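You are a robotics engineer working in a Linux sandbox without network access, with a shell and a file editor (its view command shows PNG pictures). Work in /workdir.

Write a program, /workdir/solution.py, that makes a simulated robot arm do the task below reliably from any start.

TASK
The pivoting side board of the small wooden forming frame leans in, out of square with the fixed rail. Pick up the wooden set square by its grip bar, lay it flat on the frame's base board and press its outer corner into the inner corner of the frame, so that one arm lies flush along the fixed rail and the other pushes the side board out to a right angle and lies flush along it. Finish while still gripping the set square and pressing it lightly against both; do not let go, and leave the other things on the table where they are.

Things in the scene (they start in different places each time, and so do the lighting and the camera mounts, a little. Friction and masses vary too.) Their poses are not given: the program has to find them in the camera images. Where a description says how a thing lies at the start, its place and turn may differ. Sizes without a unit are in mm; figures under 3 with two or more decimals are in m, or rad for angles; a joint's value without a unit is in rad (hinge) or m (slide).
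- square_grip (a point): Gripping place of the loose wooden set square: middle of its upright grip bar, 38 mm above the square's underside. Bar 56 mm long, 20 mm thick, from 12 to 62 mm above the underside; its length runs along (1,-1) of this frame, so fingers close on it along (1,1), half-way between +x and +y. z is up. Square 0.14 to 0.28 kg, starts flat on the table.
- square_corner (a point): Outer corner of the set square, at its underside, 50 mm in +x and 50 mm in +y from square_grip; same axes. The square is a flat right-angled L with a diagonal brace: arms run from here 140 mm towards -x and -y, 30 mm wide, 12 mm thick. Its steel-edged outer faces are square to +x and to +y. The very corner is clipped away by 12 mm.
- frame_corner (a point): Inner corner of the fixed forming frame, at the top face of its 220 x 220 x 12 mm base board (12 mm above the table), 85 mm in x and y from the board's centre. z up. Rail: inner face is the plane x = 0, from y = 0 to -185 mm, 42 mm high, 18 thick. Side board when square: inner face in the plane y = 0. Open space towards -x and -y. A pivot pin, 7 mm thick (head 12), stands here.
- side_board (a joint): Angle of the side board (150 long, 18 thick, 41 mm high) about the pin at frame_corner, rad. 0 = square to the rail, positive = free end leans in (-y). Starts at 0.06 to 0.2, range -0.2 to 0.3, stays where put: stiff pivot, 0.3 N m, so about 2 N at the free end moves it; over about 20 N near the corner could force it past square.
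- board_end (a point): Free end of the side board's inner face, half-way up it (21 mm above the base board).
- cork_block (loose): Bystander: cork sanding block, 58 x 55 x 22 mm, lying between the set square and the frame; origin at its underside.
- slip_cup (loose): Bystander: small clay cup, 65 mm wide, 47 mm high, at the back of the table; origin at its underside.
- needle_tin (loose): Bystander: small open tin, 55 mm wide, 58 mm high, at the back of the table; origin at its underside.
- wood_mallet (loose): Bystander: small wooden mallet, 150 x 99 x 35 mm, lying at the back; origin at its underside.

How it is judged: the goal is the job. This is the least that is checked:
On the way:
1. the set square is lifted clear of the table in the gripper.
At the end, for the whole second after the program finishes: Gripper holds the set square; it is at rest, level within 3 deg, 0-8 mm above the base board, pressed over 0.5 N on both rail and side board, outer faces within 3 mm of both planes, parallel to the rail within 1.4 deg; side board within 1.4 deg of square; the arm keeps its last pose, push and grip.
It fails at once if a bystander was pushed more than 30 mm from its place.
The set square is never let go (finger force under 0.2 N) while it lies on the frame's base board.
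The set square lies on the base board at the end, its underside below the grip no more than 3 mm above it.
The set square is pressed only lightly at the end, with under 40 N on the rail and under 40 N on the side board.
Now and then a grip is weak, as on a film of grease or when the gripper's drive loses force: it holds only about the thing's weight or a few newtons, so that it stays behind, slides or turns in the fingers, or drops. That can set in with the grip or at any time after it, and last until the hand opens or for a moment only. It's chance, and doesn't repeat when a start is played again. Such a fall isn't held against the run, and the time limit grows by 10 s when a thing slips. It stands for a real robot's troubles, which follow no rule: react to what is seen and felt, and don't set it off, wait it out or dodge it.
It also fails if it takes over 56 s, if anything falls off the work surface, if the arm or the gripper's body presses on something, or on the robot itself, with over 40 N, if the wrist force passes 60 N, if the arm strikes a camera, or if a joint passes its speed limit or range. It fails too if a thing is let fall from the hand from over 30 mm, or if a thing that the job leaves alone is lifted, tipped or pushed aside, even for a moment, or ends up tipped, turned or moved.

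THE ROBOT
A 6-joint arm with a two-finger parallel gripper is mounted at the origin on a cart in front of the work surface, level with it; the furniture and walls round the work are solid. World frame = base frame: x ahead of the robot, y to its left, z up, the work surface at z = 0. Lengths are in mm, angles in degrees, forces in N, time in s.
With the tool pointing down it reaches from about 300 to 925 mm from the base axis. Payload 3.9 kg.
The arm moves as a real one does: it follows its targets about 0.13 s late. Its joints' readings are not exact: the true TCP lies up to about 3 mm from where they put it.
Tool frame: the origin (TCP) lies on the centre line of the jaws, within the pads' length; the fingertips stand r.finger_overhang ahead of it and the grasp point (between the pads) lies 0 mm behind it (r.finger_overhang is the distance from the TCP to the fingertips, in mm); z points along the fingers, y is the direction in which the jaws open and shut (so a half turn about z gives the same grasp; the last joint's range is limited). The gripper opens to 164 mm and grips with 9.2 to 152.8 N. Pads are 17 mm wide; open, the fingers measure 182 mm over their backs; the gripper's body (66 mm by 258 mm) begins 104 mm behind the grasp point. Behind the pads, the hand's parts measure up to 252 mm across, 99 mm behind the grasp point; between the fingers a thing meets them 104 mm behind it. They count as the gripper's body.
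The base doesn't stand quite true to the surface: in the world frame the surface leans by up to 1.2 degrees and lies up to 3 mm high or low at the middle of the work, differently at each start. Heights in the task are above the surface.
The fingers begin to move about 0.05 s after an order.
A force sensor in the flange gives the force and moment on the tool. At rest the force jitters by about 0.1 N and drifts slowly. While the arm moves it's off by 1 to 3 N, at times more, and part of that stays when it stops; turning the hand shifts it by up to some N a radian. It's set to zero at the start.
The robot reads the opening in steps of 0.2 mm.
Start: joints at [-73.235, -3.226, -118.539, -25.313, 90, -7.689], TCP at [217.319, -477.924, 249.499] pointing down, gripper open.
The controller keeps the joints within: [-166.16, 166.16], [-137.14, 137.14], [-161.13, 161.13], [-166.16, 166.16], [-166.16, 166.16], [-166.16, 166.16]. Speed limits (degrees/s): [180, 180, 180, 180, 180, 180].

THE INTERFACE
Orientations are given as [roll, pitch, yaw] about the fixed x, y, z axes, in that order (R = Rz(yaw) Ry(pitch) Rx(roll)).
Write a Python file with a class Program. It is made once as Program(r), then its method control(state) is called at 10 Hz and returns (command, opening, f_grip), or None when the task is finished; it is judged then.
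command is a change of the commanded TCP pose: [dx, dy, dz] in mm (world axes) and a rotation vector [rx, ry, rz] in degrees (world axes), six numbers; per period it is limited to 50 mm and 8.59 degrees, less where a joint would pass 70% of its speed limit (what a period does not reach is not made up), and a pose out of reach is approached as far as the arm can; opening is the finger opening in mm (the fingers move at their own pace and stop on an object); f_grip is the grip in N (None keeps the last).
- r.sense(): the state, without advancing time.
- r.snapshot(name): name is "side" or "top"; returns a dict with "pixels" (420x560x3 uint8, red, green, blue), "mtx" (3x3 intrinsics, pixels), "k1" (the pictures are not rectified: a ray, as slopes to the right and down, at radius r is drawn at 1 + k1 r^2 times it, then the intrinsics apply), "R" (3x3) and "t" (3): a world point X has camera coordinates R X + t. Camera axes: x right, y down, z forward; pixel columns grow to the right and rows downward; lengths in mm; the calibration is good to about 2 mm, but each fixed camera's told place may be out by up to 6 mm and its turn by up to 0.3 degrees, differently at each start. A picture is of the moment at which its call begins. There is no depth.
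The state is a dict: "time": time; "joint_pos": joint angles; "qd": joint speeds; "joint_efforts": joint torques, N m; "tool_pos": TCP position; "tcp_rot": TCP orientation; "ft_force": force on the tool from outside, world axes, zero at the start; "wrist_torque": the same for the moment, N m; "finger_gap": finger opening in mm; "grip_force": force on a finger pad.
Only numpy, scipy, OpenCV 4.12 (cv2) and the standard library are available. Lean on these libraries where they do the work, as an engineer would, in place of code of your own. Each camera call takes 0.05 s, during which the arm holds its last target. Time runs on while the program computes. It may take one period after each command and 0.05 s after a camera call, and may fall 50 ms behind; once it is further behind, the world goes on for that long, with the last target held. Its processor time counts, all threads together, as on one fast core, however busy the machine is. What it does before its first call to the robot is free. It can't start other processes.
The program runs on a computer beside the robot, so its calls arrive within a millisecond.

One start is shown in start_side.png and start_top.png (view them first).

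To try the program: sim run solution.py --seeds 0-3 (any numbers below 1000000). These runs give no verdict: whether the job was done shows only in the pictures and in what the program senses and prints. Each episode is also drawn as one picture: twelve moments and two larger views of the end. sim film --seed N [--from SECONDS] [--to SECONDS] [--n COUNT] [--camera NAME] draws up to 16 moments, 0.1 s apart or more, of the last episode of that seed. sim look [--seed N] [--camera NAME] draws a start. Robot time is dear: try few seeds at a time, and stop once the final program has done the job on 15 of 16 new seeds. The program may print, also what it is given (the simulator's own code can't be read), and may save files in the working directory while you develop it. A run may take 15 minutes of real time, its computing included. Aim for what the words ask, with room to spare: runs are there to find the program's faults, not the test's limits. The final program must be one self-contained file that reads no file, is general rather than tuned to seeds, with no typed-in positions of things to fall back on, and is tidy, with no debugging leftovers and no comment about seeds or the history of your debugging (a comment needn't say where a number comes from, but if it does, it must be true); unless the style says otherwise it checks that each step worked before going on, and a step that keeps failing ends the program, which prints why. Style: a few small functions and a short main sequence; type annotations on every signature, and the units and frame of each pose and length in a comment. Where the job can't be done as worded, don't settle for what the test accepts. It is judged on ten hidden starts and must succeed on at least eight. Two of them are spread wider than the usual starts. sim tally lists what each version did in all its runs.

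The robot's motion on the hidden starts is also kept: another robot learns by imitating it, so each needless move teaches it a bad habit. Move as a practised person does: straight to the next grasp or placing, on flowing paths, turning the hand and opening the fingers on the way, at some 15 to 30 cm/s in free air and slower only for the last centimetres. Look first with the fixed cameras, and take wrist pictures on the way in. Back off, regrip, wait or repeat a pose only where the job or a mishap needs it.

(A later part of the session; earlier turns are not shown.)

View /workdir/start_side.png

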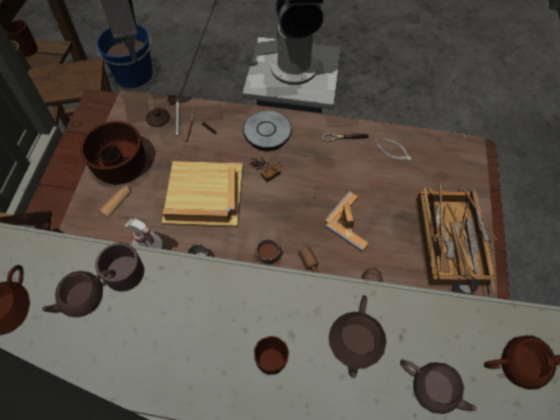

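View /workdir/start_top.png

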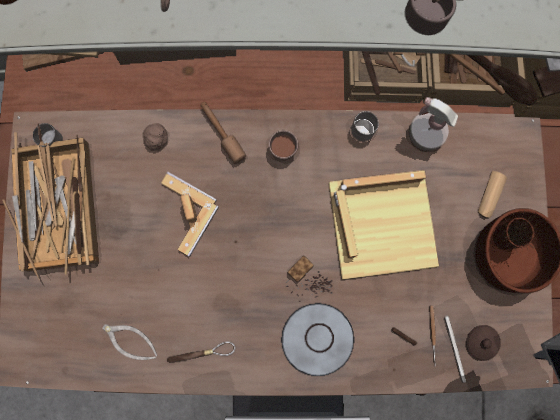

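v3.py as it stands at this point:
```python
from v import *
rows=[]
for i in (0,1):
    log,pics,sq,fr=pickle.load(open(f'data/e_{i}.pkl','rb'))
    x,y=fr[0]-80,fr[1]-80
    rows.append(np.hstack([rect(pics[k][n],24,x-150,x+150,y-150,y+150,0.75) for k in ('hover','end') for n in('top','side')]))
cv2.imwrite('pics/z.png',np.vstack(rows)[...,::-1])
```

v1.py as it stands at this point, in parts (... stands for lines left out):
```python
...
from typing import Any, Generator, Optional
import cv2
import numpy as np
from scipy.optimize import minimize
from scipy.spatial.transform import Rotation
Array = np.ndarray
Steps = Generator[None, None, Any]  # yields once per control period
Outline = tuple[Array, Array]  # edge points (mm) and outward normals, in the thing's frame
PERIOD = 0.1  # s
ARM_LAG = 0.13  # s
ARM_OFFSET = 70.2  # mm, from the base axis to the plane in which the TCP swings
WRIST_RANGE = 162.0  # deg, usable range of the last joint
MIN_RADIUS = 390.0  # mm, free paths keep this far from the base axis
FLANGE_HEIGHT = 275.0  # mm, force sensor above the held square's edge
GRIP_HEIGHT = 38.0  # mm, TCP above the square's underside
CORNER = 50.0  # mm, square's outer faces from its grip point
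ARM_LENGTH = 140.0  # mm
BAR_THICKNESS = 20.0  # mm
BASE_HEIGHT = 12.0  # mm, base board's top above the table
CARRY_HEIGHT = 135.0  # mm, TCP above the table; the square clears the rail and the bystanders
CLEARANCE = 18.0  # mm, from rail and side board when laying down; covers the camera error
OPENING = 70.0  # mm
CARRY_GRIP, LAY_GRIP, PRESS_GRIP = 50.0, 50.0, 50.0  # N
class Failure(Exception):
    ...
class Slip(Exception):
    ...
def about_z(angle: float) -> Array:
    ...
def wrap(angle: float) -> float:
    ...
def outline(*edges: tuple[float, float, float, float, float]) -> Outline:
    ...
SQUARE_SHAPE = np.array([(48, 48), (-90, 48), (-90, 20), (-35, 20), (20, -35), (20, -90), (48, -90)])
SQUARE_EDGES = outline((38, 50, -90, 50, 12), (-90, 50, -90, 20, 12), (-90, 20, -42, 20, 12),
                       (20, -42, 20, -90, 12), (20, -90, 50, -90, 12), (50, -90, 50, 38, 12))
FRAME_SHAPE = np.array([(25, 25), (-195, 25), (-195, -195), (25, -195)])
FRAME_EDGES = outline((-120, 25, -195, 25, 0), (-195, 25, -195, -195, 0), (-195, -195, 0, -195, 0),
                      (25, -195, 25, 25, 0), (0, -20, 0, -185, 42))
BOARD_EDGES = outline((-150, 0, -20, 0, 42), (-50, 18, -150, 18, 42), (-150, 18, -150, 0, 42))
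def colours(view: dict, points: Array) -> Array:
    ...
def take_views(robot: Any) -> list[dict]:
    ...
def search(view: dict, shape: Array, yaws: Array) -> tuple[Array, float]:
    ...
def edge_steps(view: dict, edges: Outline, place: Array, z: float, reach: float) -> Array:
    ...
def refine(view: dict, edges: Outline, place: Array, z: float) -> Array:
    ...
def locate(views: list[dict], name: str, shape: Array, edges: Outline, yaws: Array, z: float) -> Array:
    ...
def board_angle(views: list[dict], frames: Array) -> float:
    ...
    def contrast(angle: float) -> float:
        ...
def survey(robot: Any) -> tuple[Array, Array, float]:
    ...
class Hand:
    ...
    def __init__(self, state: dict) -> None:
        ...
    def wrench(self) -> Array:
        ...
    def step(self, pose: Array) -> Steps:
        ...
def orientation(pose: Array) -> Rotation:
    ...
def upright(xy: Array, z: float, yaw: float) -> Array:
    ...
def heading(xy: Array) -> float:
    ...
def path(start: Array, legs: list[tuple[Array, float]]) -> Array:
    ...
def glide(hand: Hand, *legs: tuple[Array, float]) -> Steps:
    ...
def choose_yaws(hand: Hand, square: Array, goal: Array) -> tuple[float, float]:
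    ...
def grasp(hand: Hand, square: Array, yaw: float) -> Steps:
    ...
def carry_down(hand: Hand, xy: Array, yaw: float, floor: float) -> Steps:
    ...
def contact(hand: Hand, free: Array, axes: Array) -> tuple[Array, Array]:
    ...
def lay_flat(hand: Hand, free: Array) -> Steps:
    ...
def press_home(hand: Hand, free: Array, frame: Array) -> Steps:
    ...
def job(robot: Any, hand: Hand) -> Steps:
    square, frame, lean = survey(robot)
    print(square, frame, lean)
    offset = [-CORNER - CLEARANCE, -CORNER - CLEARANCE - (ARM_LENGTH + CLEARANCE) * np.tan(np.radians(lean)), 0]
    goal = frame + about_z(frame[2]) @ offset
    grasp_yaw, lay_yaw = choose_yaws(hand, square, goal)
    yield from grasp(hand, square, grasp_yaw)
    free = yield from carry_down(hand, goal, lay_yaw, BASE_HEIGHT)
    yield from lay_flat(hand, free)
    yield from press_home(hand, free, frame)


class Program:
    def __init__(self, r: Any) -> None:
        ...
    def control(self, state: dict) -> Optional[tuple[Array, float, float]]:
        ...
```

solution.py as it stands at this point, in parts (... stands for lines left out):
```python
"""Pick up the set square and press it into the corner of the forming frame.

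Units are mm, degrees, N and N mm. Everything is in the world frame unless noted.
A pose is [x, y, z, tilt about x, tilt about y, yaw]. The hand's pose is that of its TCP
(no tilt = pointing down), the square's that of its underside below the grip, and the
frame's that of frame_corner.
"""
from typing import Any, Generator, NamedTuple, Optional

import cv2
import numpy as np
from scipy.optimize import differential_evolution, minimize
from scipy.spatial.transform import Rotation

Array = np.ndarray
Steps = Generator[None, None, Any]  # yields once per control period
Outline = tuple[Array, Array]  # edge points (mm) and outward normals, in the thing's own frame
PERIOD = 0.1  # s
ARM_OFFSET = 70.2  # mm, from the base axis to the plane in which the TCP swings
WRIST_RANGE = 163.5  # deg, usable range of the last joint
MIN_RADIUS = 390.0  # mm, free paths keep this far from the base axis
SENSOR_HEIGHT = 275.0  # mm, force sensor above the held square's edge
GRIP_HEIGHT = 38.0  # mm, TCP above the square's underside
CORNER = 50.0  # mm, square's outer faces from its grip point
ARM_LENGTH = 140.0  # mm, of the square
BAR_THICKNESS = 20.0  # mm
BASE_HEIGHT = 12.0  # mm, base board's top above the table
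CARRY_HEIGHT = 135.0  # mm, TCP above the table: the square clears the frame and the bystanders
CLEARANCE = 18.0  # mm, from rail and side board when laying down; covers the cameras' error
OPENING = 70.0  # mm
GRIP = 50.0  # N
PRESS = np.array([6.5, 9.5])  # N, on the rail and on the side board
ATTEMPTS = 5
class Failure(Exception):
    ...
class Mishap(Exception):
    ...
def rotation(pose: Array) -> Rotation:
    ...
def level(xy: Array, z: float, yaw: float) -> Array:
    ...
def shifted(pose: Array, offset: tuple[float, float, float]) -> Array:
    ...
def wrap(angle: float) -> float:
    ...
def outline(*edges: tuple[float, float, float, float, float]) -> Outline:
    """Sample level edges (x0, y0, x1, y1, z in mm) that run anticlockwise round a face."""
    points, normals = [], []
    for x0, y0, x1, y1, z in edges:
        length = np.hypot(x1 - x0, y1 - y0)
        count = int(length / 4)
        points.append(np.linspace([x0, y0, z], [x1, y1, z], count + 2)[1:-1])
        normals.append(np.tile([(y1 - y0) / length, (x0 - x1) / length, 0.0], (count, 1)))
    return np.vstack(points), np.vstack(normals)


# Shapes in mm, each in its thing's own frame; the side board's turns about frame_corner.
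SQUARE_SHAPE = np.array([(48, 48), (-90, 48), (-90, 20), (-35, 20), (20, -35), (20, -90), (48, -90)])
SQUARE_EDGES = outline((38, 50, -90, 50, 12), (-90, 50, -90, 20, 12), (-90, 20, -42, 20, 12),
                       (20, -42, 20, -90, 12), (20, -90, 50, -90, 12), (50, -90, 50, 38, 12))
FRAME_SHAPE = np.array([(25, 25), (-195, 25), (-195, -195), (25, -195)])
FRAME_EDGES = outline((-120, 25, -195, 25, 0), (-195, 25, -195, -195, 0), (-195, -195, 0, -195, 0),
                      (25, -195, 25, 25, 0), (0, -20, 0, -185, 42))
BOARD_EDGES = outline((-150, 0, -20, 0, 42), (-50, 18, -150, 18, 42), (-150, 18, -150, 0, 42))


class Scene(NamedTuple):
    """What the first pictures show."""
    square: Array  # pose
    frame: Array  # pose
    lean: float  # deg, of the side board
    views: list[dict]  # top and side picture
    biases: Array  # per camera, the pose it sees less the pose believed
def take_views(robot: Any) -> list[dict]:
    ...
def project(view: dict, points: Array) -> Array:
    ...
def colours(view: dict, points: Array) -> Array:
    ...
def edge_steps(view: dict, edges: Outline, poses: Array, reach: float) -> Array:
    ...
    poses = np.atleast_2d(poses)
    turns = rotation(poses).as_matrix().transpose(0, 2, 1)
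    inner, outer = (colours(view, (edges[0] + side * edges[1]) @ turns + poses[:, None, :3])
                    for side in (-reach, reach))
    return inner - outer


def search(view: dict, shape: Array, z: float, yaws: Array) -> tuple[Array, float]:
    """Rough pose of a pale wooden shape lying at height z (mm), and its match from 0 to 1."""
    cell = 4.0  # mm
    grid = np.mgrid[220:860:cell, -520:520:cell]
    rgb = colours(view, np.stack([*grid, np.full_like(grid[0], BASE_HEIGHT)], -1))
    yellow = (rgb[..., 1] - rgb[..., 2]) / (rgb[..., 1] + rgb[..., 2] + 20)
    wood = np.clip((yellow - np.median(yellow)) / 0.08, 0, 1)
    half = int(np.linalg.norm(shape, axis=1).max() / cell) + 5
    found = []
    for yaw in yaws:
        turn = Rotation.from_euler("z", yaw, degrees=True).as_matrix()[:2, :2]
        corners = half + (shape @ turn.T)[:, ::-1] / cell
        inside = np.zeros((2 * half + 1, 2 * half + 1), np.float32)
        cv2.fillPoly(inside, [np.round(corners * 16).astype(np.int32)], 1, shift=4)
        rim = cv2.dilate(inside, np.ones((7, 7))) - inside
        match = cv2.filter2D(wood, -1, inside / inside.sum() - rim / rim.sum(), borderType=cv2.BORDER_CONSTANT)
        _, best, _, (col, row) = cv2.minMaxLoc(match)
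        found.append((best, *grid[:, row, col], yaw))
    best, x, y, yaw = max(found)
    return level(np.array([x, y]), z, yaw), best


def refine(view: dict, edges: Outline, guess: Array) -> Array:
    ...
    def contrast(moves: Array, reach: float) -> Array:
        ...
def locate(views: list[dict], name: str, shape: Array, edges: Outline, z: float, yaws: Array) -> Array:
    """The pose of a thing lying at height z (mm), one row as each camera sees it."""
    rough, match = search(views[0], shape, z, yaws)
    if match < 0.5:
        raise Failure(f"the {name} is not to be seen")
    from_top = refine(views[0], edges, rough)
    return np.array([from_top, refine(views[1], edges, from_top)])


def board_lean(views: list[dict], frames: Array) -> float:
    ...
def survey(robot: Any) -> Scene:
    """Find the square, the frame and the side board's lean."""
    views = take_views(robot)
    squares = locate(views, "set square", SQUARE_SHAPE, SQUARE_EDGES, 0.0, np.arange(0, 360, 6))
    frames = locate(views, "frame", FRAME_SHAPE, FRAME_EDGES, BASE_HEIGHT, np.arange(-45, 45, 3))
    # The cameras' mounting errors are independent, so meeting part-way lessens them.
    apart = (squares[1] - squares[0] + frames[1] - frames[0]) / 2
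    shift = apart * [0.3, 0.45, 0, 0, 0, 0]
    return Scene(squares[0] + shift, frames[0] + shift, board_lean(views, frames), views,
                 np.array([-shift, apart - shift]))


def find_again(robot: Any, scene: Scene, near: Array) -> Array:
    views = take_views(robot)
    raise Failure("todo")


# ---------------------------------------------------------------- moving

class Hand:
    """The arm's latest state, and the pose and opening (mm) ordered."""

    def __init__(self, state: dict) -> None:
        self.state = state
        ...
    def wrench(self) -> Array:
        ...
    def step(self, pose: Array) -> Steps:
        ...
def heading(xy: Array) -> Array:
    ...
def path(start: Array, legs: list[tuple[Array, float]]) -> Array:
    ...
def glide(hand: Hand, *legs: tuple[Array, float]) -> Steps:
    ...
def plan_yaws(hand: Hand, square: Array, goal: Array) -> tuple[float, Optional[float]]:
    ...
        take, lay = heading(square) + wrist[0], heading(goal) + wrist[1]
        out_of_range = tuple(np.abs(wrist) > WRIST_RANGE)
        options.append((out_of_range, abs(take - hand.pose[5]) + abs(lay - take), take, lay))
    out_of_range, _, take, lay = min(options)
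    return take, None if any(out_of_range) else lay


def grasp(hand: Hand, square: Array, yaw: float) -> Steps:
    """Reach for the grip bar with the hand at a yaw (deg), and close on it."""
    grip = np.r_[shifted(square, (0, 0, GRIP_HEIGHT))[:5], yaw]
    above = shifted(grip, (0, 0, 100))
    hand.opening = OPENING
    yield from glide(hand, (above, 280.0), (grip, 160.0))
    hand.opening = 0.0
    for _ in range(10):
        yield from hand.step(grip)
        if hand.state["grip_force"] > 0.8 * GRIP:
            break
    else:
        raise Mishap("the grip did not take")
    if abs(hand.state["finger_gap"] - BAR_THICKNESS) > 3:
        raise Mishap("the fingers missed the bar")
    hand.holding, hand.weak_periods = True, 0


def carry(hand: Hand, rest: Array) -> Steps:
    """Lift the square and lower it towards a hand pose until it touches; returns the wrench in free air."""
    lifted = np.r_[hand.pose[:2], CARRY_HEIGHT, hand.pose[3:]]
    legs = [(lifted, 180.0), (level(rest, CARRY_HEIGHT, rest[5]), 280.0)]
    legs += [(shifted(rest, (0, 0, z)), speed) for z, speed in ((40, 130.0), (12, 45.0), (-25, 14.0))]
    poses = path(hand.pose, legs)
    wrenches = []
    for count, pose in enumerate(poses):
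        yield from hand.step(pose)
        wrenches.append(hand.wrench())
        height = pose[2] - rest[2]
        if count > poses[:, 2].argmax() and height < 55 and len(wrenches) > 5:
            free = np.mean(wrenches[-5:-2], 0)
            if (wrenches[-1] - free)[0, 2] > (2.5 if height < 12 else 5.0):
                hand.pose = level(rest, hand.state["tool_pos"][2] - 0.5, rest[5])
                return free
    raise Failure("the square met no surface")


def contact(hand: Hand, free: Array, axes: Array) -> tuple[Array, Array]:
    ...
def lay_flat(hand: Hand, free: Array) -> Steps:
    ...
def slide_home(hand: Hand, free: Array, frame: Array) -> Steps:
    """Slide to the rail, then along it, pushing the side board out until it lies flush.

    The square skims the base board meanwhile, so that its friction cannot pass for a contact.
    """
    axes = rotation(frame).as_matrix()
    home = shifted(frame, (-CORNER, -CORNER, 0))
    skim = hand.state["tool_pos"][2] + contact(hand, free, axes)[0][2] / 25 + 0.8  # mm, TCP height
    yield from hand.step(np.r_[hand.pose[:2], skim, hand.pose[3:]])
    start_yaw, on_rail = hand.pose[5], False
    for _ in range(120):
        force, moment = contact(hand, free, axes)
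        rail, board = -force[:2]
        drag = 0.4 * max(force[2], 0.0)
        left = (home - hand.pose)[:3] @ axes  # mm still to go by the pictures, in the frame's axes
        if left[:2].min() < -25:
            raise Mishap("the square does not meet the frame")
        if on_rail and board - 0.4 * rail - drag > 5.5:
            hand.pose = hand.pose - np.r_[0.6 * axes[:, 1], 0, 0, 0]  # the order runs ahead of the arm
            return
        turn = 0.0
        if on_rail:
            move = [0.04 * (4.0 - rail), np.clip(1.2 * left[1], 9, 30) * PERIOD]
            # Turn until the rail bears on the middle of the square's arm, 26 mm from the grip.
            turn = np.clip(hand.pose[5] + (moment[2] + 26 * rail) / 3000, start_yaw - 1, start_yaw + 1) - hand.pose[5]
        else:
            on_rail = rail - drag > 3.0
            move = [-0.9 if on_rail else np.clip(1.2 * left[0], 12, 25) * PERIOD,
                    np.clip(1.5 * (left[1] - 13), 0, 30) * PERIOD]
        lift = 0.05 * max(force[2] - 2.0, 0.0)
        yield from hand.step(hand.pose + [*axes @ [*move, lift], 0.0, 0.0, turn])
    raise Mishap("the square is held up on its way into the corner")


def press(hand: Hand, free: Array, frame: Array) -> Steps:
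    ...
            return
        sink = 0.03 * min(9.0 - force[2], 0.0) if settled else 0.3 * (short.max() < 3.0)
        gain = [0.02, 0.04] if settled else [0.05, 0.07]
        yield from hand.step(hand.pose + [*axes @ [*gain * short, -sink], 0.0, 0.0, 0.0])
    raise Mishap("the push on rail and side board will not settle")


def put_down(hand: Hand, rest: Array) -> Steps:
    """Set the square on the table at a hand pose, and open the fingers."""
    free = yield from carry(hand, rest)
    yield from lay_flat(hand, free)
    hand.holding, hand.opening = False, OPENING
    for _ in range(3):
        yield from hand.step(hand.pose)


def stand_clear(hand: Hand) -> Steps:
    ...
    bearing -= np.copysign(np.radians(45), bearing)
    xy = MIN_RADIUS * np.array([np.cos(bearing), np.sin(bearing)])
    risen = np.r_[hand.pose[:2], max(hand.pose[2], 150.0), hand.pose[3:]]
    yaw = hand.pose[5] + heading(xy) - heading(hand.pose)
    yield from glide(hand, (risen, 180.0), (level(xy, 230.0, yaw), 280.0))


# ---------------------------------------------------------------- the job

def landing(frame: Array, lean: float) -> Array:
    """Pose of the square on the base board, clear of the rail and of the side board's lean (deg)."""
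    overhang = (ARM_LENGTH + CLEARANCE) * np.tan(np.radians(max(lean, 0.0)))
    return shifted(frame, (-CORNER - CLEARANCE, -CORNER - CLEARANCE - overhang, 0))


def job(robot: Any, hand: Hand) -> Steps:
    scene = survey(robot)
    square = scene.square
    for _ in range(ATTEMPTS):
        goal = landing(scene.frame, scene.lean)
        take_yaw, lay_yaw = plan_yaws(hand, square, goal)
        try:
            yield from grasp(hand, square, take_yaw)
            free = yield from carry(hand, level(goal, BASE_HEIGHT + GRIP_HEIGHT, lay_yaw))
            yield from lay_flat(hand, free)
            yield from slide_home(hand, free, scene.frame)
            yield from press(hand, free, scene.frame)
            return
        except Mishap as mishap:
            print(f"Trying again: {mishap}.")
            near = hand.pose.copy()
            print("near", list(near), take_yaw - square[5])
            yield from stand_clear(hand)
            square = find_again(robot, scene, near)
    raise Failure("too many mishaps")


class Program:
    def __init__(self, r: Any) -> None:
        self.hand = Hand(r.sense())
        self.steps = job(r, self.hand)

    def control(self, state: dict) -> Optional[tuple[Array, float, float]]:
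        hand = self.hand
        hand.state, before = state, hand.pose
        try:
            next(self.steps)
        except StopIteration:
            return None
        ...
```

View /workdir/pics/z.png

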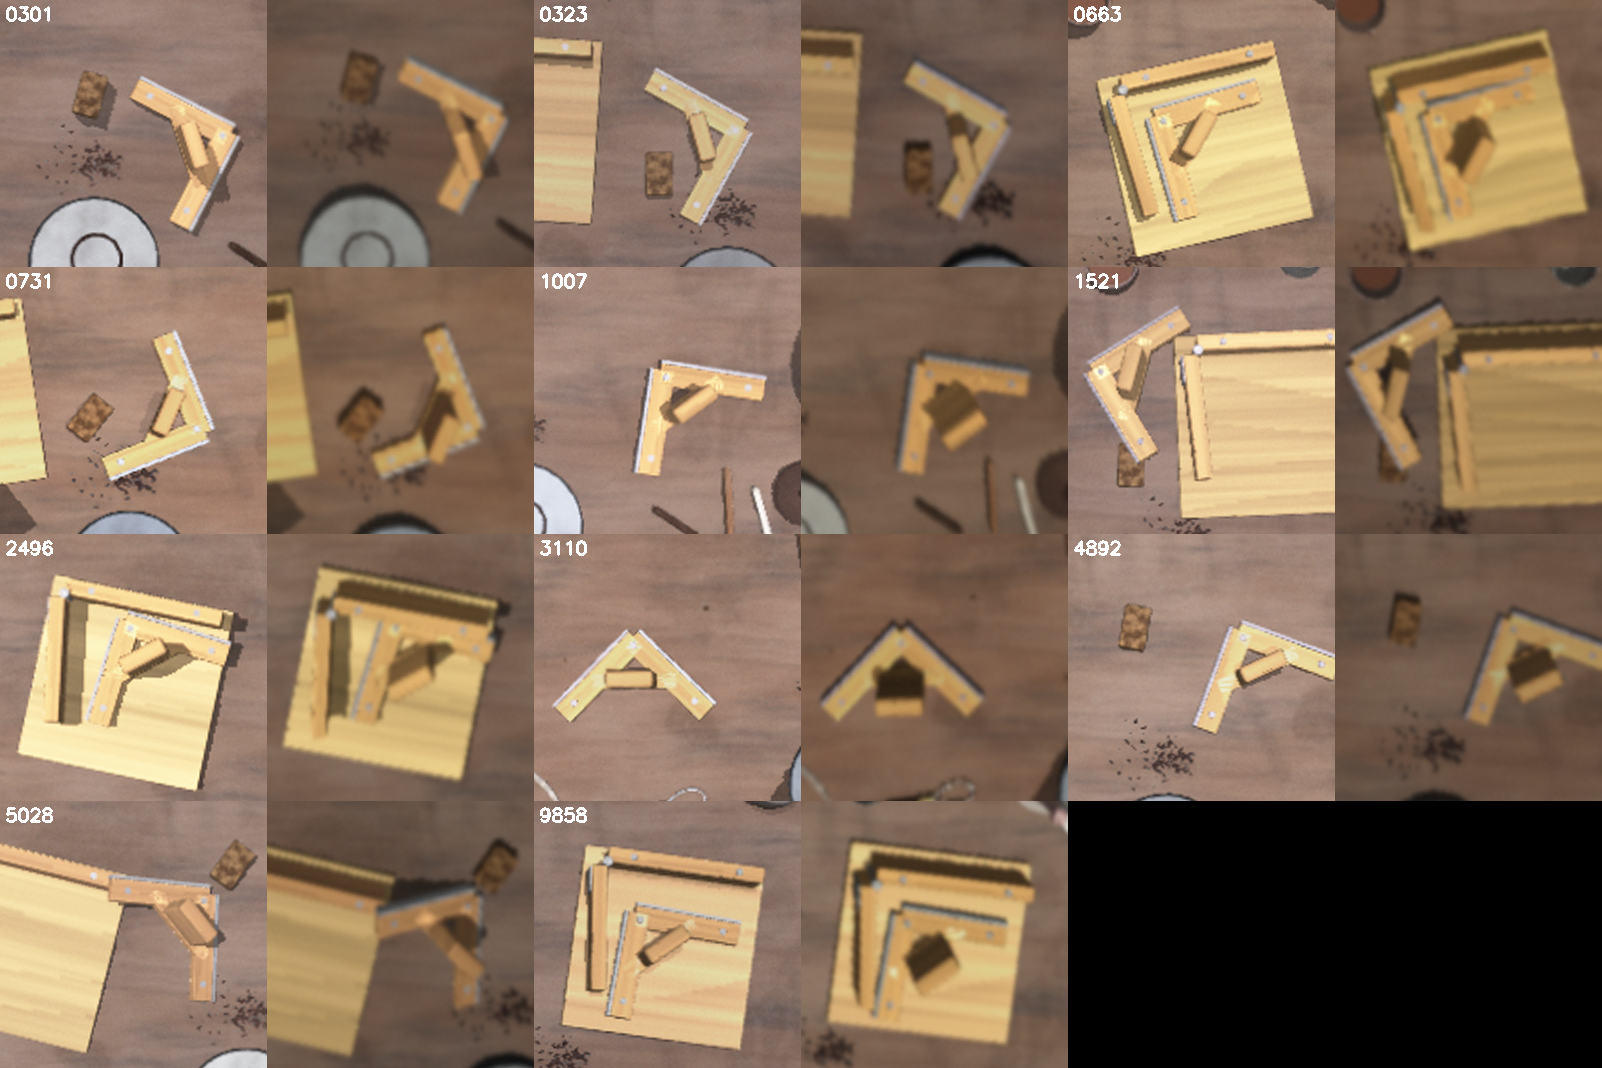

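```bash
cd /workdir; python3 - <<'E'
s=open('solution.py').read()
a=s.index("def search(");b=s.index("    half = int(")
s=s[:a]+'''def woodiness(rgb: Array) -> Array:
    """How much yellower than the table each colour is, from 0 to 1."""
    yellow = (rgb[..., 1] - rgb[..., 2]) / (rgb[..., 1] + rgb[..., 2] + 20)
    return np.clip((yellow - np.median(yellow)) / 0.08, 0, 1)


def steeliness(rgb: Array) -> Array:
    """How much each cell of a colour map looks like a thin grey line on wood, from 0 to 1."""
    blue = np.log((rgb[..., 2] + 10) / (rgb[..., 0] + 10))
    return np.clip(cv2.morphologyEx(blue, cv2.MORPH_TOPHAT, np.ones((3, 3))) / 0.15, 0, 1)


def search(view: dict, cue: Callable[[Array], Array], shape: Array, z: float, yaws: Array) -> tuple[Array, float]:
    """Rough level pose at height z (mm) where a shape stands out most in a colour cue, and how much (0 to 1)."""
    cell = 4.0  # mm
    grid = np.mgrid[220:860:cell, -520:520:cell]
    image = cue(colours(view, np.stack([*grid, np.full_like(grid[0], BASE_HEIGHT)], -1)))
'''+s[b:]
s=s.replace("cv2.filter2D(wood,","cv2.filter2D(image,").replace("search(views[0], shape,","search(views[0], woodiness, shape,").replace("Any, Generator","Any, Callable, Generator")
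s=s.replace('''FRAME_SHAPE =''','''STEEL_SHAPE = np.array([(49, 49), (-90, 49), (-90, 47), (47, 47), (47, -90), (49, -90)])
STEEL_EDGES = outline((38, 46, -90, 46, 12), (46, -90, 46, 38, 12))
BAR_EDGES = outline((27, -13, -13, 27, 62), (-13, 27, -27, 13, 62), (-27, 13, 13, -27, 62), (13, -27, 27, -13, 62))
FRAME_SHAPE =''',1)
a=s.index("def find_again(");b=s.index("# ---------------------------------------------------------------- moving")
s=s[:a]+'''def find_again(robot: Any, scene: Scene) -> Array:
    """Pose of the square after a fall, when it may lie on the frame or be propped up on something."""
    views = take_views(robot)
    rough, match = search(views[0], steeliness, STEEL_SHAPE, 0.0, np.arange(0, 360, 3))
    print(round(match,2),rough)
    logs = [dict(view, smooth=np.log(view["smooth"] + 10)) for view in views]  # the same steps in shade

    def misfit(poses: Array) -> Array:
        score = 0.0
        for view, bias in zip(logs, scene.biases):
            steel, rim, bar = (edge_steps(view, edges, poses.T + bias, 2.0)
                               for edges in (STEEL_EDGES, SQUARE_EDGES, BAR_EDGES))
            score += np.tanh((steel[..., 0] - steel[..., 2]) / 0.3).mean(1)
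            score += sum(weight * np.tanh(np.linalg.norm(steps, axis=-1) / 0.4).mean(1)
                         for weight, steps in ((1.0, rim), (0.5, bar)))
        return -score

    guess = rough - scene.biases[0]
    bounds = zip(guess - [25, 25, 8, 30, 30, 10], guess + [25, 25, 50, 30, 30, 10])
    fit = differential_evolution(misfit, list(bounds), x0=guess, popsize=12, maxiter=70, recombination=0.9, tol=0.002,
                                 polish=False, vectorized=True, updating="deferred", rng=0)
    print(round(fit.fun,2),fit.nit)
    return fit.x


'''+s[b:]
open('solution.py','w').write(s)
E
cat > pf.py <<'E'
import pickle,glob,cv2,numpy as np,time,sys
import solution as S
np.set_printoptions(suppress=True,precision=1,linewidth=200)
class R:
    def __init__(s,p): s.p=p
    def snapshot(s,n): return [v for k,_,v in s.p if k==n][0]
ims=[]
for f in sorted(glob.glob(sys.argv[1]+'/*')):
    log,pics=pickle.load(open(f,'rb')); sc=S.survey(R(pics[:2]))
    t=time.process_time();p=S.find_again(R(pics[2:4]),sc);print('   ',f[-14:-10],p,round(time.process_time()-t,2))
    row=[]
    for (_,_,v),b in zip(pics[2:4],sc.biases):
        im=cv2.resize(v['pixels'],None,fx=3,fy=3,interpolation=cv2.INTER_CUBIC);q=p+b
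        for E in(S.SQUARE_EDGES,S.BAR_EDGES):
            for u in S.project(v,S.rotation(q).apply(E[0])+q[:3]): cv2.circle(im,tuple(np.round(u*3+1).astype(int)),1,(0,0,255),-1)
        u=(S.project(v,q[:3])*3).astype(int);row.append(cv2.getRectSubPix(im,(266,266),(float(u[0]),float(u[1]))))
    im=np.hstack(row);cv2.putText(im,f[-14:-10],(5,20),0,.6,(255,255,255),2);ims.append(im)
while len(ims)%3: ims.append(ims[0]*0)
cv2.imwrite('pics/z.png',np.vstack([np.hstack(ims[i:i+3]) for i in range(0,len(ims),3)])[...,::-1])
E
OMP_NUM_THREADS=1 python3 pf.py drops
```

View /workdir/pics/z.png

```text
0.79 [ 456. -160.    0.    0.    0.  243.]
-3.56 32
    0301 [ 459.9 -158.5    0.4   -1.8    0.2  242.9] 0.37
0.56 [532. -16.   0.   0.   0. 240.]
-3.44 31
    0323 [531.5  -8.9   0.4  -0.5   1.3 241. ] 0.37
0.76 [ 580. -100.    0.    0.    0.   18.]
-2.51 38
    0663 [ 580.3 -106.1   11.6   -1.     0.6   15.8] 0.41
0.73 [516. -88.   0.   0.   0. 201.]
-3.37 36
    0731 [515.4 -89.5   0.4  -0.6   1.2 201.4] 0.4
0.71 [ 472. -244.    0.    0.    0.  351.]
-3.75 34
    1007 [ 468.1 -243.    -2.4    0.     2.2  350.8] 0.38
0.48 [632.  12.   0.   0.   0.  33.]
-3.6 37
    1521 [630.1  11.6  11.3  -9.8   7.4  30.8] 0.36
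0.67 [556. 196.   0.   0.   0. 342.]
-2.31 38
    2496 [553.3 193.3  15.2   1.8   3.4 342.2] 0.4
0.72 [448. 224.   0.   0.   0. 315.]
-3.63 34
    3110 [446.8 223.1   4.4   0.1   3.5 316.2] 0.38
0.66 [ 548. -152.    0.    0.    0.  339.]
-3.55 29
    4892 [ 545.8 -154.1   -3.1   -1.     1.6  339.8] 0.36
0.54 [560.  40.   0.   0.   0. 267.]
-2.91 44
    5028 [551.1  45.1  20.6  24.7  -1.5 267.7] 0.44
0.65 [ 580. -160.    0.    0.    0.  351.]
-2.96 32
    9858 [ 575.4 -161.7    7.5    1.4   -0.4  349.6] 0.38
```

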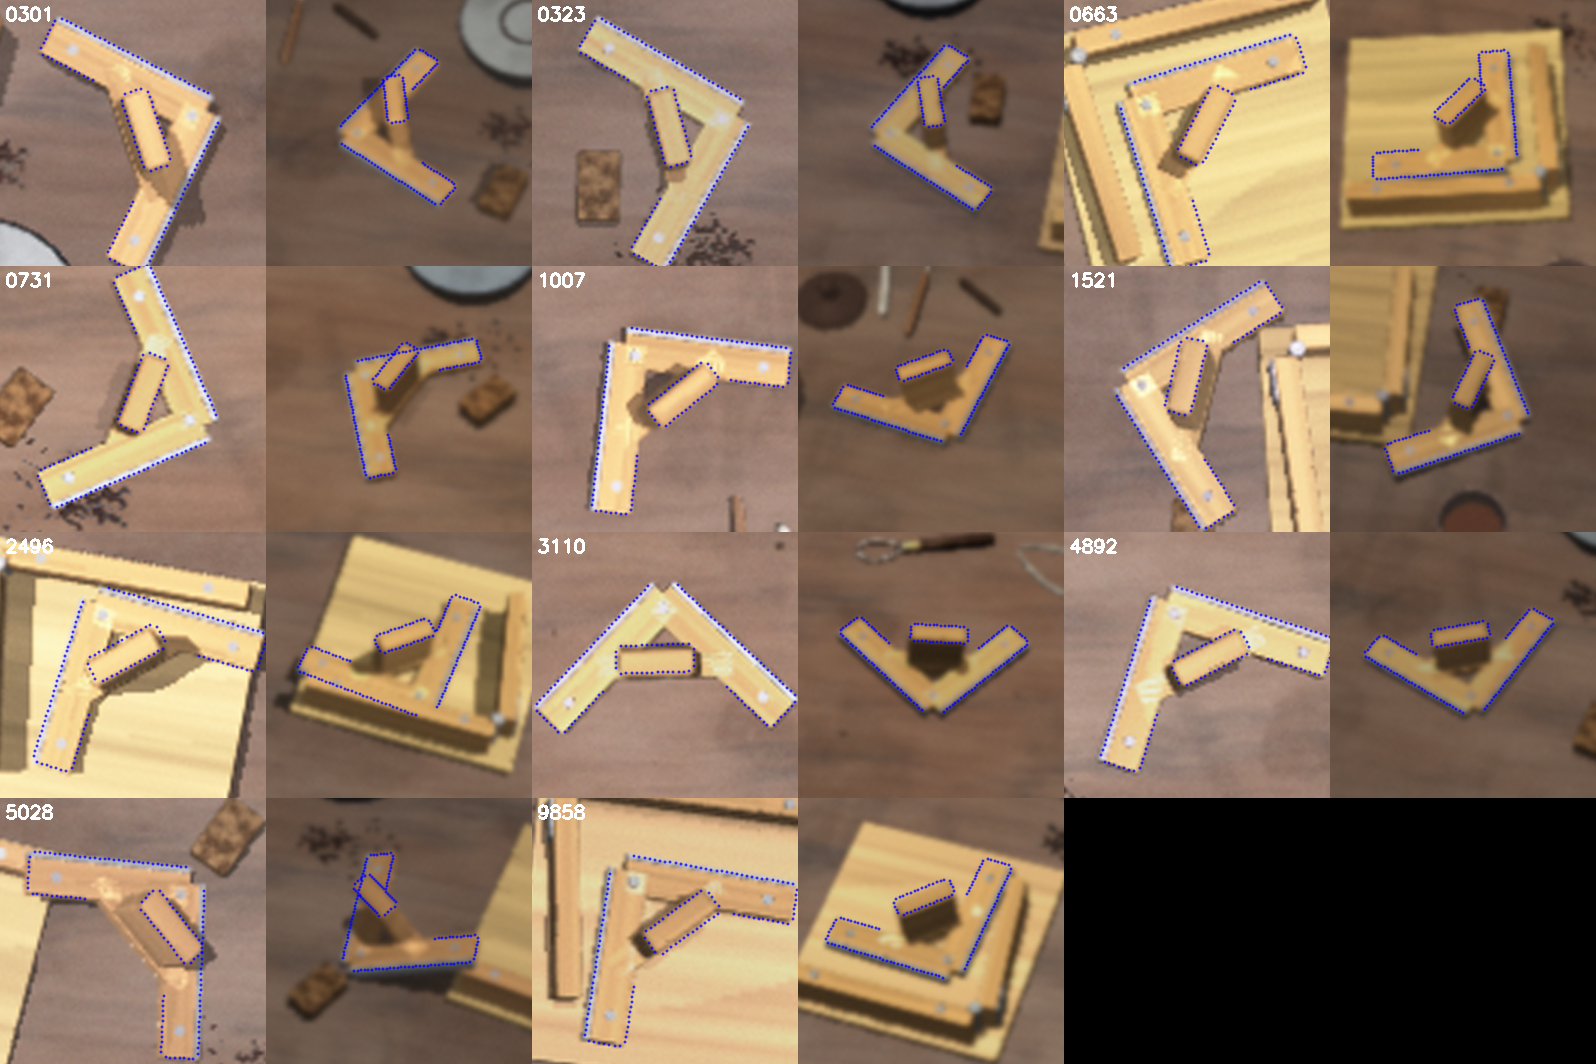

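```bash
cd /workdir; (cat solution.py; cat <<'E'
def job(robot,hand):
    sc=survey(robot); sq=sc.square
    take=heading(sq)+(wrap(2*(sq[5]-45-heading(sq)))/2)
    yield from glide(hand,(level(sq,140,take+16.5),280),(level(sq,38,take+16.5),160))
    hand.opening=0;g=[]
    for k in range(16):
        yield from hand.step(hand.pose+[0,0,10*(k>9),0,0,0]); g.append('%.1f/%.0f'%(hand.state['finger_gap'],hand.state['grip_force']))
    print(*g[2:])
E
) | sed 's/^    yield from glide(hand,(level(sq,140/    hand.opening=70\n&/' > dev.py; sim run dev.py --seeds 2-7 | grep -v -e drawn -e printed
```

```text
seed 2: ran (6.23 s, 0.23 s of it while the program computed)
  peaks (forces smoothed over 0.04 s; joint_speed as a share of its limit): {'wrist_N': 6.07, 'joint_speed': 0.18}
    39.3/0 24.3/7 22.6/43 22.6/43 22.6/43 22.6/42 22.6/42 22.6/42 22.6/42 22.6/42 22.6/42 22.6/42 22.6/42 22.6/42
seed 3: ran (7.04 s, 0.24 s of it while the program computed)
  peaks (forces smoothed over 0.04 s; joint_speed as a share of its limit): {'wrist_N': 3.92, 'joint_speed': 0.2}
    39.3/0 24.5/20 23.0/41 23.0/41 23.0/41 23.0/41 23.0/41 23.0/41 23.0/41 23.0/41 23.0/41 23.0/41 23.0/41 23.0/41
seed 4: ran (5.92 s, 0.23 s of it while the program computed)
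  peaks (forces smoothed over 0.04 s; joint_speed as a share of its limit): {'wrist_N': 6.08, 'joint_speed': 0.17}
    39.3/0 24.3/5 23.0/42 23.0/42 23.0/42 23.0/42 23.0/42 23.0/42 22.8/42 22.8/42 22.8/42 22.8/42 22.8/42 22.8/42
seed 5: ran (7.03 s, 0.23 s of it while the program computed)
  peaks (forces smoothed over 0.04 s; joint_speed as a share of its limit): {'wrist_N': 4.82, 'joint_speed': 0.24}
    39.3/0 24.5/20 23.4/40 23.4/40 23.4/40 23.4/40 23.4/40 23.4/40 23.4/41 23.4/41 23.4/41 23.4/41 23.4/41 23.4/41
seed 6: ran (5.62 s, 0.22 s of it while the program computed)
  peaks (forces smoothed over 0.04 s; joint_speed as a share of its limit): {'wrist_N': 5.62, 'joint_speed': 0.24}
    39.3/0 24.5/27 23.4/41 23.4/41 23.4/41 23.4/41 23.4/41 23.4/41 23.4/41 23.4/41 23.4/41 23.4/41 23.4/41 23.4/41
seed 7: ran (6.62 s, 0.22 s of it while the program computed)
  peaks (forces smoothed over 0.04 s; joint_speed as a share of its limit): {'wrist_N': 3.59, 'joint_speed': 0.22}
    39.3/0 24.5/24 23.4/40 19.5/33 20.0/13 20.0/13 20.0/13 20.0/13 20.0/13 20.0/13 20.0/13 20.0/13 14.1/0 1.7/0
6 run
```

```bash
cd /workdir; python3 - <<'E'
s=open('solution.py').read()
def rep(a,b):
    global s
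    assert a in s,a
    s=s.replace(a,b)
def block(a,b,new):
    global s
    s=s[:s.index(a)]+new+s[s.index(b):]
rep("    views: list[dict]  # top and side picture\n","    seen_frames: Array  # per camera, the frame's pose as it sees it\n")
rep('''board_lean(views, frames), views,
                 np.array([-shift, apart - shift]))''','''board_lean(views, frames), frames,
                 np.array([-shift, apart - shift]))''')
rep("def find_again(robot: Any, scene: Scene)","def find_again(views: list[dict], biases: Array)")
rep('''    views = take_views(robot)
    rough, match = search(views[0], steeliness''','''    rough, _ = search(views[0], steeliness''')
rep("    print(round(match,2),rough)\n","")
rep("zip(logs, scene.biases)","zip(logs, biases)");rep("scene.biases[0]","biases[0]")
rep('''    print(round(fit.fun,2),fit.nit)
    return fit.x
''','''    if -fit.fun < 1.7:
        raise Failure("the set square is not to be seen lying upright")
    return fit.x if np.linalg.norm(fit.x[3:5]) > 4.5 else level(fit.x, fit.x[2], fit.x[5])
''')
block("def grasp(","def carry(",'''def risen(pose: Array) -> Array:
    """A hand pose raised, if need be, to the carrying height."""
    return np.r_[pose[:2], max(pose[2], CARRY_HEIGHT), pose[3:]]


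def let_go(hand: Hand) -> Steps:
    """Start to open the fingers, and stay until they are off the bar."""
    hand.holding, hand.opening = False, OPENING
    for _ in range(2):
        yield from hand.step(hand.pose)


def grasp(hand: Hand, square: Array, yaw: float) -> Steps:
    """Reach for the grip bar with the hand at a yaw (deg) and close on it, afresh if the grip feels weak."""
    grip = np.r_[shifted(square, (0, 0, GRIP_HEIGHT))[:5], yaw]
    hand.opening = OPENING
    yield from glide(hand, (risen(hand.pose), 180.0), (shifted(grip, (0, 0, 100)), 280.0), (grip, 160.0))
    for _ in range(3):
        hand.opening = 0.0
        for _ in range(8):
            yield from hand.step(grip)
            if hand.state["grip_force"] > 0.9 * GRIP:
                break
        if abs(hand.state["finger_gap"] - BAR_THICKNESS) > 1.2:
            raise Mishap("the fingers are not flat on the bar")
        if hand.state["grip_force"] > 0.75 * GRIP:
            hand.holding, hand.weak_periods = True, 0
            return
        print("The grip is weak: gripping again.")
        yield from let_go(hand)
        yield from hand.step(grip)
    raise Failure("the gripper does not build up its force")


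def turn_on_table(hand: Hand, square: Array) -> Steps:
    """Turn the held square just enough for the opposite grasp to be in range; returns its new pose."""
    wrist = hand.pose[5] - heading(hand.pose)
    turn = (np.copysign(183.0 - WRIST_RANGE, wrist) - wrist) * np.eye(6)[5]
    up = np.eye(6)[2]
    yield from glide(hand, (hand.pose + 8 * up + turn / 2, 30.0), (hand.pose + up + turn, 30.0))
    yield from let_go(hand)
    return square + turn


''')
rep('''    lifted = np.r_[hand.pose[:2], CARRY_HEIGHT, hand.pose[3:]]
    legs = [(lifted, 180.0),''','''    legs = [(risen(hand.pose), 180.0),''')
rep('''            move = [0.04 * (4.0 - rail), np.clip(1.2 * left[1], 9, 30) * PERIOD]
            # Turn until the rail bears on the middle of the square's arm, 26 mm from the grip.
            turn = np.clip(hand.pose[5] + (moment[2] + 26 * rail) / 3000, start_yaw - 1, start_yaw + 1) - hand.pose[5]
''','''            # Turn until the rail bears on the middle of the square's arm, 26 mm from the grip.
            twist = moment[2] + 26 * rail
            turn = np.clip(hand.pose[5] + twist / 2200, start_yaw - 4, start_yaw + 4) - hand.pose[5]
            slowest = 9 if abs(twist) < 200 else 4  # mm/s; lie flush on the rail before the board is home
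            move = [0.04 * (4.0 - rail), np.clip(1.2 * left[1], slowest, 30) * PERIOD]
''')
block("def put_down(","# ---------------------------------------------------------------- the job",'''def put_down(hand: Hand, square: Array, jaws: float) -> Steps:
    """Set the square, held with the hand turned by jaws (deg) from it, at a pose on the table."""
    wrist = np.clip(wrap(square[5] + jaws - heading(square)), -WRIST_RANGE, WRIST_RANGE)
    try:
        free = yield from carry(hand, level(square, GRIP_HEIGHT, heading(square) + wrist))
        yield from lay_flat(hand, free)
    except Mishap as mishap:
        print(f"While putting it down, {mishap}.")
    yield from let_go(hand)


def stand_clear(hand: Hand) -> Steps:
    """Open the hand and swing it up and aside, out of the cameras' way."""
    hand.opening = OPENING
    bearing = np.arctan2(hand.pose[1], hand.pose[0])
    bearing -= np.copysign(np.radians(45), bearing)
    xy = MIN_RADIUS * np.array([np.cos(bearing), np.sin(bearing)])
    yaw = hand.pose[5] + heading(xy) - heading(hand.pose)
    yield from glide(hand, (risen(hand.pose), 180.0), (level(xy, 230.0, yaw), 280.0))


''')
rep("np.radians(max(lean, 0.0))","np.radians(lean)")
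block("def job(","class Program",'''def job(robot: Any, hand: Hand) -> Steps:
    """The main sequence; after a mishap it looks again and starts over from the grasp."""
    scene = survey(robot)
    square, lean = scene.square, scene.lean
    for _ in range(ATTEMPTS):
        goal = landing(scene.frame, lean)
        take_yaw, lay_yaw = plan_yaws(hand, square, goal)
        try:
            yield from grasp(hand, square, take_yaw)
            if lay_yaw is None:
                square = yield from turn_on_table(hand, square)
                continue
            free = yield from carry(hand, level(goal, BASE_HEIGHT + GRIP_HEIGHT, lay_yaw))
            yield from lay_flat(hand, free)
            yield from slide_home(hand, free, scene.frame)
            yield from press(hand, free, scene.frame)
            return
        except Mishap as mishap:
            print(f"Trying again: {mishap}.")
        if hand.holding:  # the square must not be let go on the frame
            yield from put_down(hand, scene.square, take_yaw - square[5])
        yield from stand_clear(hand)
        views = take_views(robot)
        square = find_again(views, scene.biases)
        lean = max(lean, board_lean(views, scene.seen_frames))
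    raise Failure(f"no success in {ATTEMPTS} attempts")


''')
open('solution.py','w').write(s)
E
cat > pf2.py <<'E'
import pickle,glob,cv2,numpy as np
import solution as S
np.set_printoptions(suppress=True,precision=1,linewidth=200)
de=S.differential_evolution
def spy(*a,**k):
    r=de(*a,**k);print('%.2f'%-r.fun,end=' ');return r
S.differential_evolution=spy
class R:
    def __init__(s,p): s.p=p
    def snapshot(s,n): return [v for k,_,v in s.p if k==n][0]
for f in sorted(glob.glob('old/*')):
    log,pics=pickle.load(open(f,'rb')); sc=S.survey(R(pics[:2]))
    V=S.take_views(R(pics[:2]))
    try: print('start',S.find_again(V,sc.biases)-sc.square+[0,0,0,0,0,0],end=' | ')
    except S.Failure: print('FAIL',end=' | ')
    try: print('seated',S.find_again(S.take_views(R(pics[-2:])),sc.biases)-S.shifted(sc.frame,(-50,-50,0)),end=' | ')
    except S.Failure: print('FAIL',end=' | ')
    for v in V:
        u=S.project(v,sc.square[:3]).astype(int);cv2.circle(v['smooth'],tuple(u),55,(140,110,100),-1)
    try: S.find_again(V,sc.biases);print('FALSE')
    except S.Failure: print('none')
E
OMP_NUM_THREADS=1 python3 pf2.py
```

```text
3.45 start [-0.1 -0.5 -2.5  0.   0.   0.1] | 2.26 seated [ 0.6 18.7 11.  -0.1 21.  -3.7] | 1.50 none
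3.59 start [ 0.3  0.7 -0.8  0.   0.   0.1] | 1.68 FAIL | 1.35 none
3.59 start [ 0.3  0.7 -0.8  0.   0.   0.1] | 1.68 FAIL | 1.35 none
3.46 start [-0.3 -0.2  1.2  0.   0.   0.1] | 2.18 seated [-0.8 -2.3 -6.3  0.   0.  -1. ] | 1.08 none
3.44 start [-0.2  1.2  2.   0.   0.   0.2] | 2.76 seated [ -2.2   0.6  -4.1   0.    0.  360.2] | 1.37 none
3.74 start [-0.3 -0.6 -1.2  0.   0.   0.1] | 1.98 seated [-0.6 16.7  9.4  1.8 20.8 -0.8] | 1.38 none
3.60 start [-0.4 -1.   0.1  0.   0.   0.1] | 2.87 seated [ -2.4  -0.6  -3.9   0.    0.  361.2] | 1.40 none
3.60 start [-0.4 -1.   0.1  0.   0.   0.1] | 2.86 seated [ -0.8  -0.8  -2.3   0.    0.  360.2] | 1.40 none
3.67 start [-0.  -1.2 -4.4  0.   0.   0.1] | 2.65 seated [ -2.4  -3.5  10.    5.3   7.3 359.8] | 1.34 none
3.50 start [ 0.5 -0.6 -1.5  0.   0.   0.1] | 1.99 seated [27.6 20.6 11.3 -0.7 23.2  0. ] | 1.47 none
3.42 start [0.  2.5 6.1 0.  0.  0.1] | 2.62 seated [ -2.    0.7 -13.7   2.8  -3.9 359.7] | 1.33 none
3.42 start [0.  2.5 6.1 0.  0.  0.1] | 2.75 seated [ -0.6  -1.1  -7.5   0.    0.  359.7] | 1.33 none
2.80 start [-2.8 -0.2 -8.  -3.1 11.3 -0.8] | 2.99 seated [  1.7   2.1 -20.    0.    0.   -0.3] | 1.18 none
2.80 start [-2.8 -0.2 -8.  -3.1 11.3 -0.8] | 2.98 seated [  1.9   2.1 -19.9   0.    0.   -0.5] | 1.18 none
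3.62 start [-0.5 -1.   0.2  0.   0.  -0. ] | 2.36 seated [  3.7  15.  -15.5   7.    9.4 360.7] | 1.48 none
3.38 start [ 0.4 -0.1 -4.2  0.   0.   0. ] | 2.67 seated [ -1.3  -1.5   3.3   0.    0.  359.4] | 1.35 none
3.54 start [-0.9  1.4  2.6  0.   0.  -0.2] | 2.95 seated [-0.5 -0.  -9.   0.   0.  -0.3] | 0.92 none
3.51 start [-0.5  1.6  5.   0.   0.  -0.2] | 2.53 seated [ -0.6  -0.6  -4.7   0.    0.  360.2] | 0.92 none
3.54 start [ 1.  -0.9 -2.3  0.   0.  -0.3] | 2.94 seated [ -0.8  -0.8  -0.8   0.    0.  360.6] | 0.63 none
3.34 start [ 0.  -0.8  0.8  0.   0.   0. ] | 1.41 FAIL | 1.39 none
```

```bash
cd /workdir; python3 - <<'E'
s=open('solution.py').read()
a=s.index("def find_again(");b=s.index("# ---------------------------------------------------------------- moving")
s=s[:a]+'''def find_again(views: list[dict], scene: Scene) -> Array:
    """Pose of the square after a fall, when it may lie on the frame or be propped up on something."""
    logs = [dict(view, smooth=np.log(view["smooth"] + 10)) for view in views]  # same edge steps in the shade

    def misfit(poses: Array) -> Array:
        score = 0.0
        for view, bias in zip(logs, scene.biases):
            steel, rim, bar = (edge_steps(view, edges, poses.T + bias, 2.0)
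                               for edges in (STEEL_EDGES, SQUARE_EDGES, BAR_EDGES))
            score += np.tanh((steel[..., 0] - steel[..., 2]) / 0.3).mean(1)
            score += np.tanh(np.linalg.norm(rim, axis=-1) / 0.4).mean(1)
            score += np.tanh(np.linalg.norm(bar, axis=-1) / 0.4).mean(1) / 2
        return -score

    def fit(centre: Array, spread: list[float]) -> tuple[Array, float]:
        found = differential_evolution(misfit, list(zip(centre - spread, centre + spread)), popsize=14, maxiter=70,
                                       recombination=0.9, tol=0.002, polish=False, vectorized=True,
                                       updating="deferred", rng=0)
        return found.x, -found.fun

    rough = search(views[0], steeliness, STEEL_SHAPE, 0.0, np.arange(0, 360, 3))[0] - scene.biases[0]
    on_frame = rotation(scene.frame).inv().apply((rough - scene.frame)[:3])[:2]
    floor = BASE_HEIGHT if cv2.pointPolygonTest(FRAME_SHAPE.astype(np.float32), tuple(on_frame), False) > 0 else 0.0
    flat, flat_score = fit(level(rough, floor, rough[5]), [20, 20, 9, 0, 0, 8])
    propped, propped_score = fit(level(rough, floor + 25, rough[5]), [25, 25, 25, 30, 30, 10])
    if max(flat_score, propped_score) < 1.7:
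        raise Failure("the set square is not to be seen lying upright")
    return propped if propped_score > flat_score + 0.2 else level(flat, floor, flat[5])


'''+s[b:]
s=s.replace("find_again(views, scene.biases)","find_again(views, scene)")
open('solution.py','w').write(s)
E
sed -i 's/sc\.biases)/sc)/g; s/^    V=S.take_views(R(pics\[:2\]))/&; print(f[6:10],(sc.seen_frames[1]-sc.seen_frames[0])[:2],(sc.biases[1]-sc.biases[0])[:2],end=" ")/' pf2.py; OMP_NUM_THREADS=1 python3 pf2.py
sed -i 's/S.find_again(R(pics\[2:4\]),sc)/S.find_again(S.take_views(R(pics[2:4])),sc)/' pf.py;  OMP_NUM_THREADS=1 python3 pf.py drops
```

```text
0119 [  8.4 -15.2] [  7.6 -15.4] 3.44 3.42 start [ 0.2 -0.4  0.   0.   0.   0.1] | 1.94 2.25 seated [-0.6 17.4  4.3 -2.1 13.8 -2.1] | 1.32 1.49 none
0595 [-6.7  9.7] [-7.3  9. ] 3.55 3.59 start [ 0.3 -0.3  0.   0.   0.   0.1] | 1.59 1.69 FAIL | 1.16 1.34 none
0595 [-6.7  9.7] [-7.3  9. ] 3.55 3.59 start [ 0.3 -0.3  0.   0.   0.   0.1] | 1.59 1.73 seated [ 97.2 -17.  -12.    0.    0.   89.6] | 1.16 1.34 none
0663 [ 5.2 -9.1] [ 4.3 -8.7] 3.41 3.46 start [ 0.5 -0.5  0.   0.   0.  -0. ] | 2.16 2.09 seated [-0.3 -2.5  0.   0.   0.  -0.8] | 0.90 1.06 none
1051 [-11.8  -8.2] [-13.4  -6.2] 3.39 3.44 start [-0.5  1.7  0.   0.   0.  -0.2] | 2.66 2.56 seated [ -1.4   0.3   0.    0.    0.  360.1] | 1.28 1.48 none
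1521 [3.6 4.8] [3.  4.5] 3.74 3.74 start [-0.6 -0.8  0.   0.   0.   0. ] | 1.81 1.98 seated [ 1.3 -1.8  0.   0.   0.  -0.5] | 1.21 1.38 none
2022 [ 2.  -4.3] [ 0.5 -3.3] 3.59 3.60 start [-0.4 -0.6  0.   0.   0.   0.2] | 2.84 2.86 seated [ -2.3  -1.3   0.    0.    0.  360.9] | 1.24 1.33 none
2022 [ 2.  -4.3] [ 0.5 -3.3] 3.59 3.60 start [-0.4 -0.6  0.   0.   0.   0.2] | 2.84 2.84 seated [ -0.4  -0.9   0.    0.    0.  360.1] | 1.24 1.33 none
2496 [4.5 4.7] [6.2 5. ] 3.66 3.60 start [ 0.2 -1.   0.   0.   0.   0. ] | 2.56 2.41 seated [ -1.   -3.8   0.    0.    0.  358.7] | 1.18 1.27 none
3854 [ 8.4 -0.8] [8.9 0.2] 3.50 3.49 start [ 0.3 -0.7  0.   0.   0.   0.1] | 1.90 1.99 seated [-0.  -1.6  0.   0.   0.  -0.5] | 1.23 1.47 none
4238 [6.6 0.9] [2.2 1.2] 3.38 3.42 start [0.3 2.8 0.  0.  0.  0.1] | 2.59 2.48 seated [ -3.2  -0.2   0.    0.    0.  359.6] | 1.07 1.33 none
4238 [6.6 0.9] [2.2 1.2] 3.38 3.42 start [0.3 2.8 0.  0.  0.  0.1] | 2.73 2.64 seated [  0.   -1.    0.    0.    0.  359.6] | 1.07 1.33 none
4289 [-20.4  -8.5] [-5.  -5.9] 2.65 2.65 start [ 2.  -0.5  0.   0.   0.   0.2] | 2.58 2.60 seated [-0.2 -3.   0.   0.   0.  -1. ] | 0.84 1.17 none
4289 [-20.4  -8.5] [-5.  -5.9] 2.65 2.65 start [ 2.  -0.5  0.   0.   0.   0.2] | 2.57 2.57 seated [-0.4 -2.9  0.   0.   0.  -0.9] | 0.84 1.17 none
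4514 [-12.1  -7.9] [-12.9  -8.2] 3.62 3.62 start [-0.4 -1.2  0.   0.   0.   0.1] | 2.10 2.35 seated [  0.1  16.6  12.5   1.3  21.9 358.7] | 1.35 1.48 none
5028 [-10.1   4.2] [-8.1  4. ] 3.37 3.28 start [ 0.6 -0.1  0.   0.   0.   0. ] | 2.61 2.67 seated [ -0.6  -1.6   0.    0.    0.  359.1] | 1.22 1.35 none
5049 [10.1  2.9] [7.8 1.5] 3.52 3.54 start [-1.   1.8  0.   0.   0.  -0.2] | 2.94 2.84 seated [ 0.3 -0.5  0.   0.   0.   0.1] | 0.70 0.83 none
5578 [7.1 8.9] [4.1 8.8] 3.45 3.51 start [0.1 1.9 0.  0.  0.  0.2] | 2.49 2.40 seated [ -0.2  -0.1   0.    0.    0.  360. ] | 0.82 1.05 none
6759 [-6.  -0.3] [-6.1 -0.4] 3.51 3.51 start [ 0.7 -0.   0.   0.   0.  -0.4] | 2.92 2.56 seated [ -0.2  -0.8   0.    0.    0.  360.5] | 0.56 0.58 none
7992 [-2.   1.5] [-3.1  1.6] 3.31 3.34 start [ 0.9 -0.6  0.   0.   0.  -0.3] | 1.27 1.41 FAIL | 1.24 1.37 none
    0301 [ 459.8 -158.1    0.     0.     0.   243. ] 0.52
    0323 [531.8  -8.7   0.    0.    0.  241. ] 0.48
    0663 [ 581.1 -105.1   12.     0.     0.    16.6] 0.54
    0731 [515.7 -89.3   0.    0.    0.  201.5] 0.51
    1007 [ 468.7 -243.2    0.     0.     0.   350.8] 0.49
    1521 [630.2  11.6  11.8  -9.6   6.6  30.9] 0.45
    2496 [553.8 193.   12.    0.    0.  342.1] 0.44
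    3110 [447.5 223.1   0.    0.    0.  316. ] 0.47
    4892 [ 546.4 -153.8    0.     0.     0.   339.8] 0.53
    5028 [551.   45.2  20.6  24.7  -1.5 267.7] 0.51
    9858 [ 574.9 -162.2   12.     0.     0.   349.7] 0.47
```

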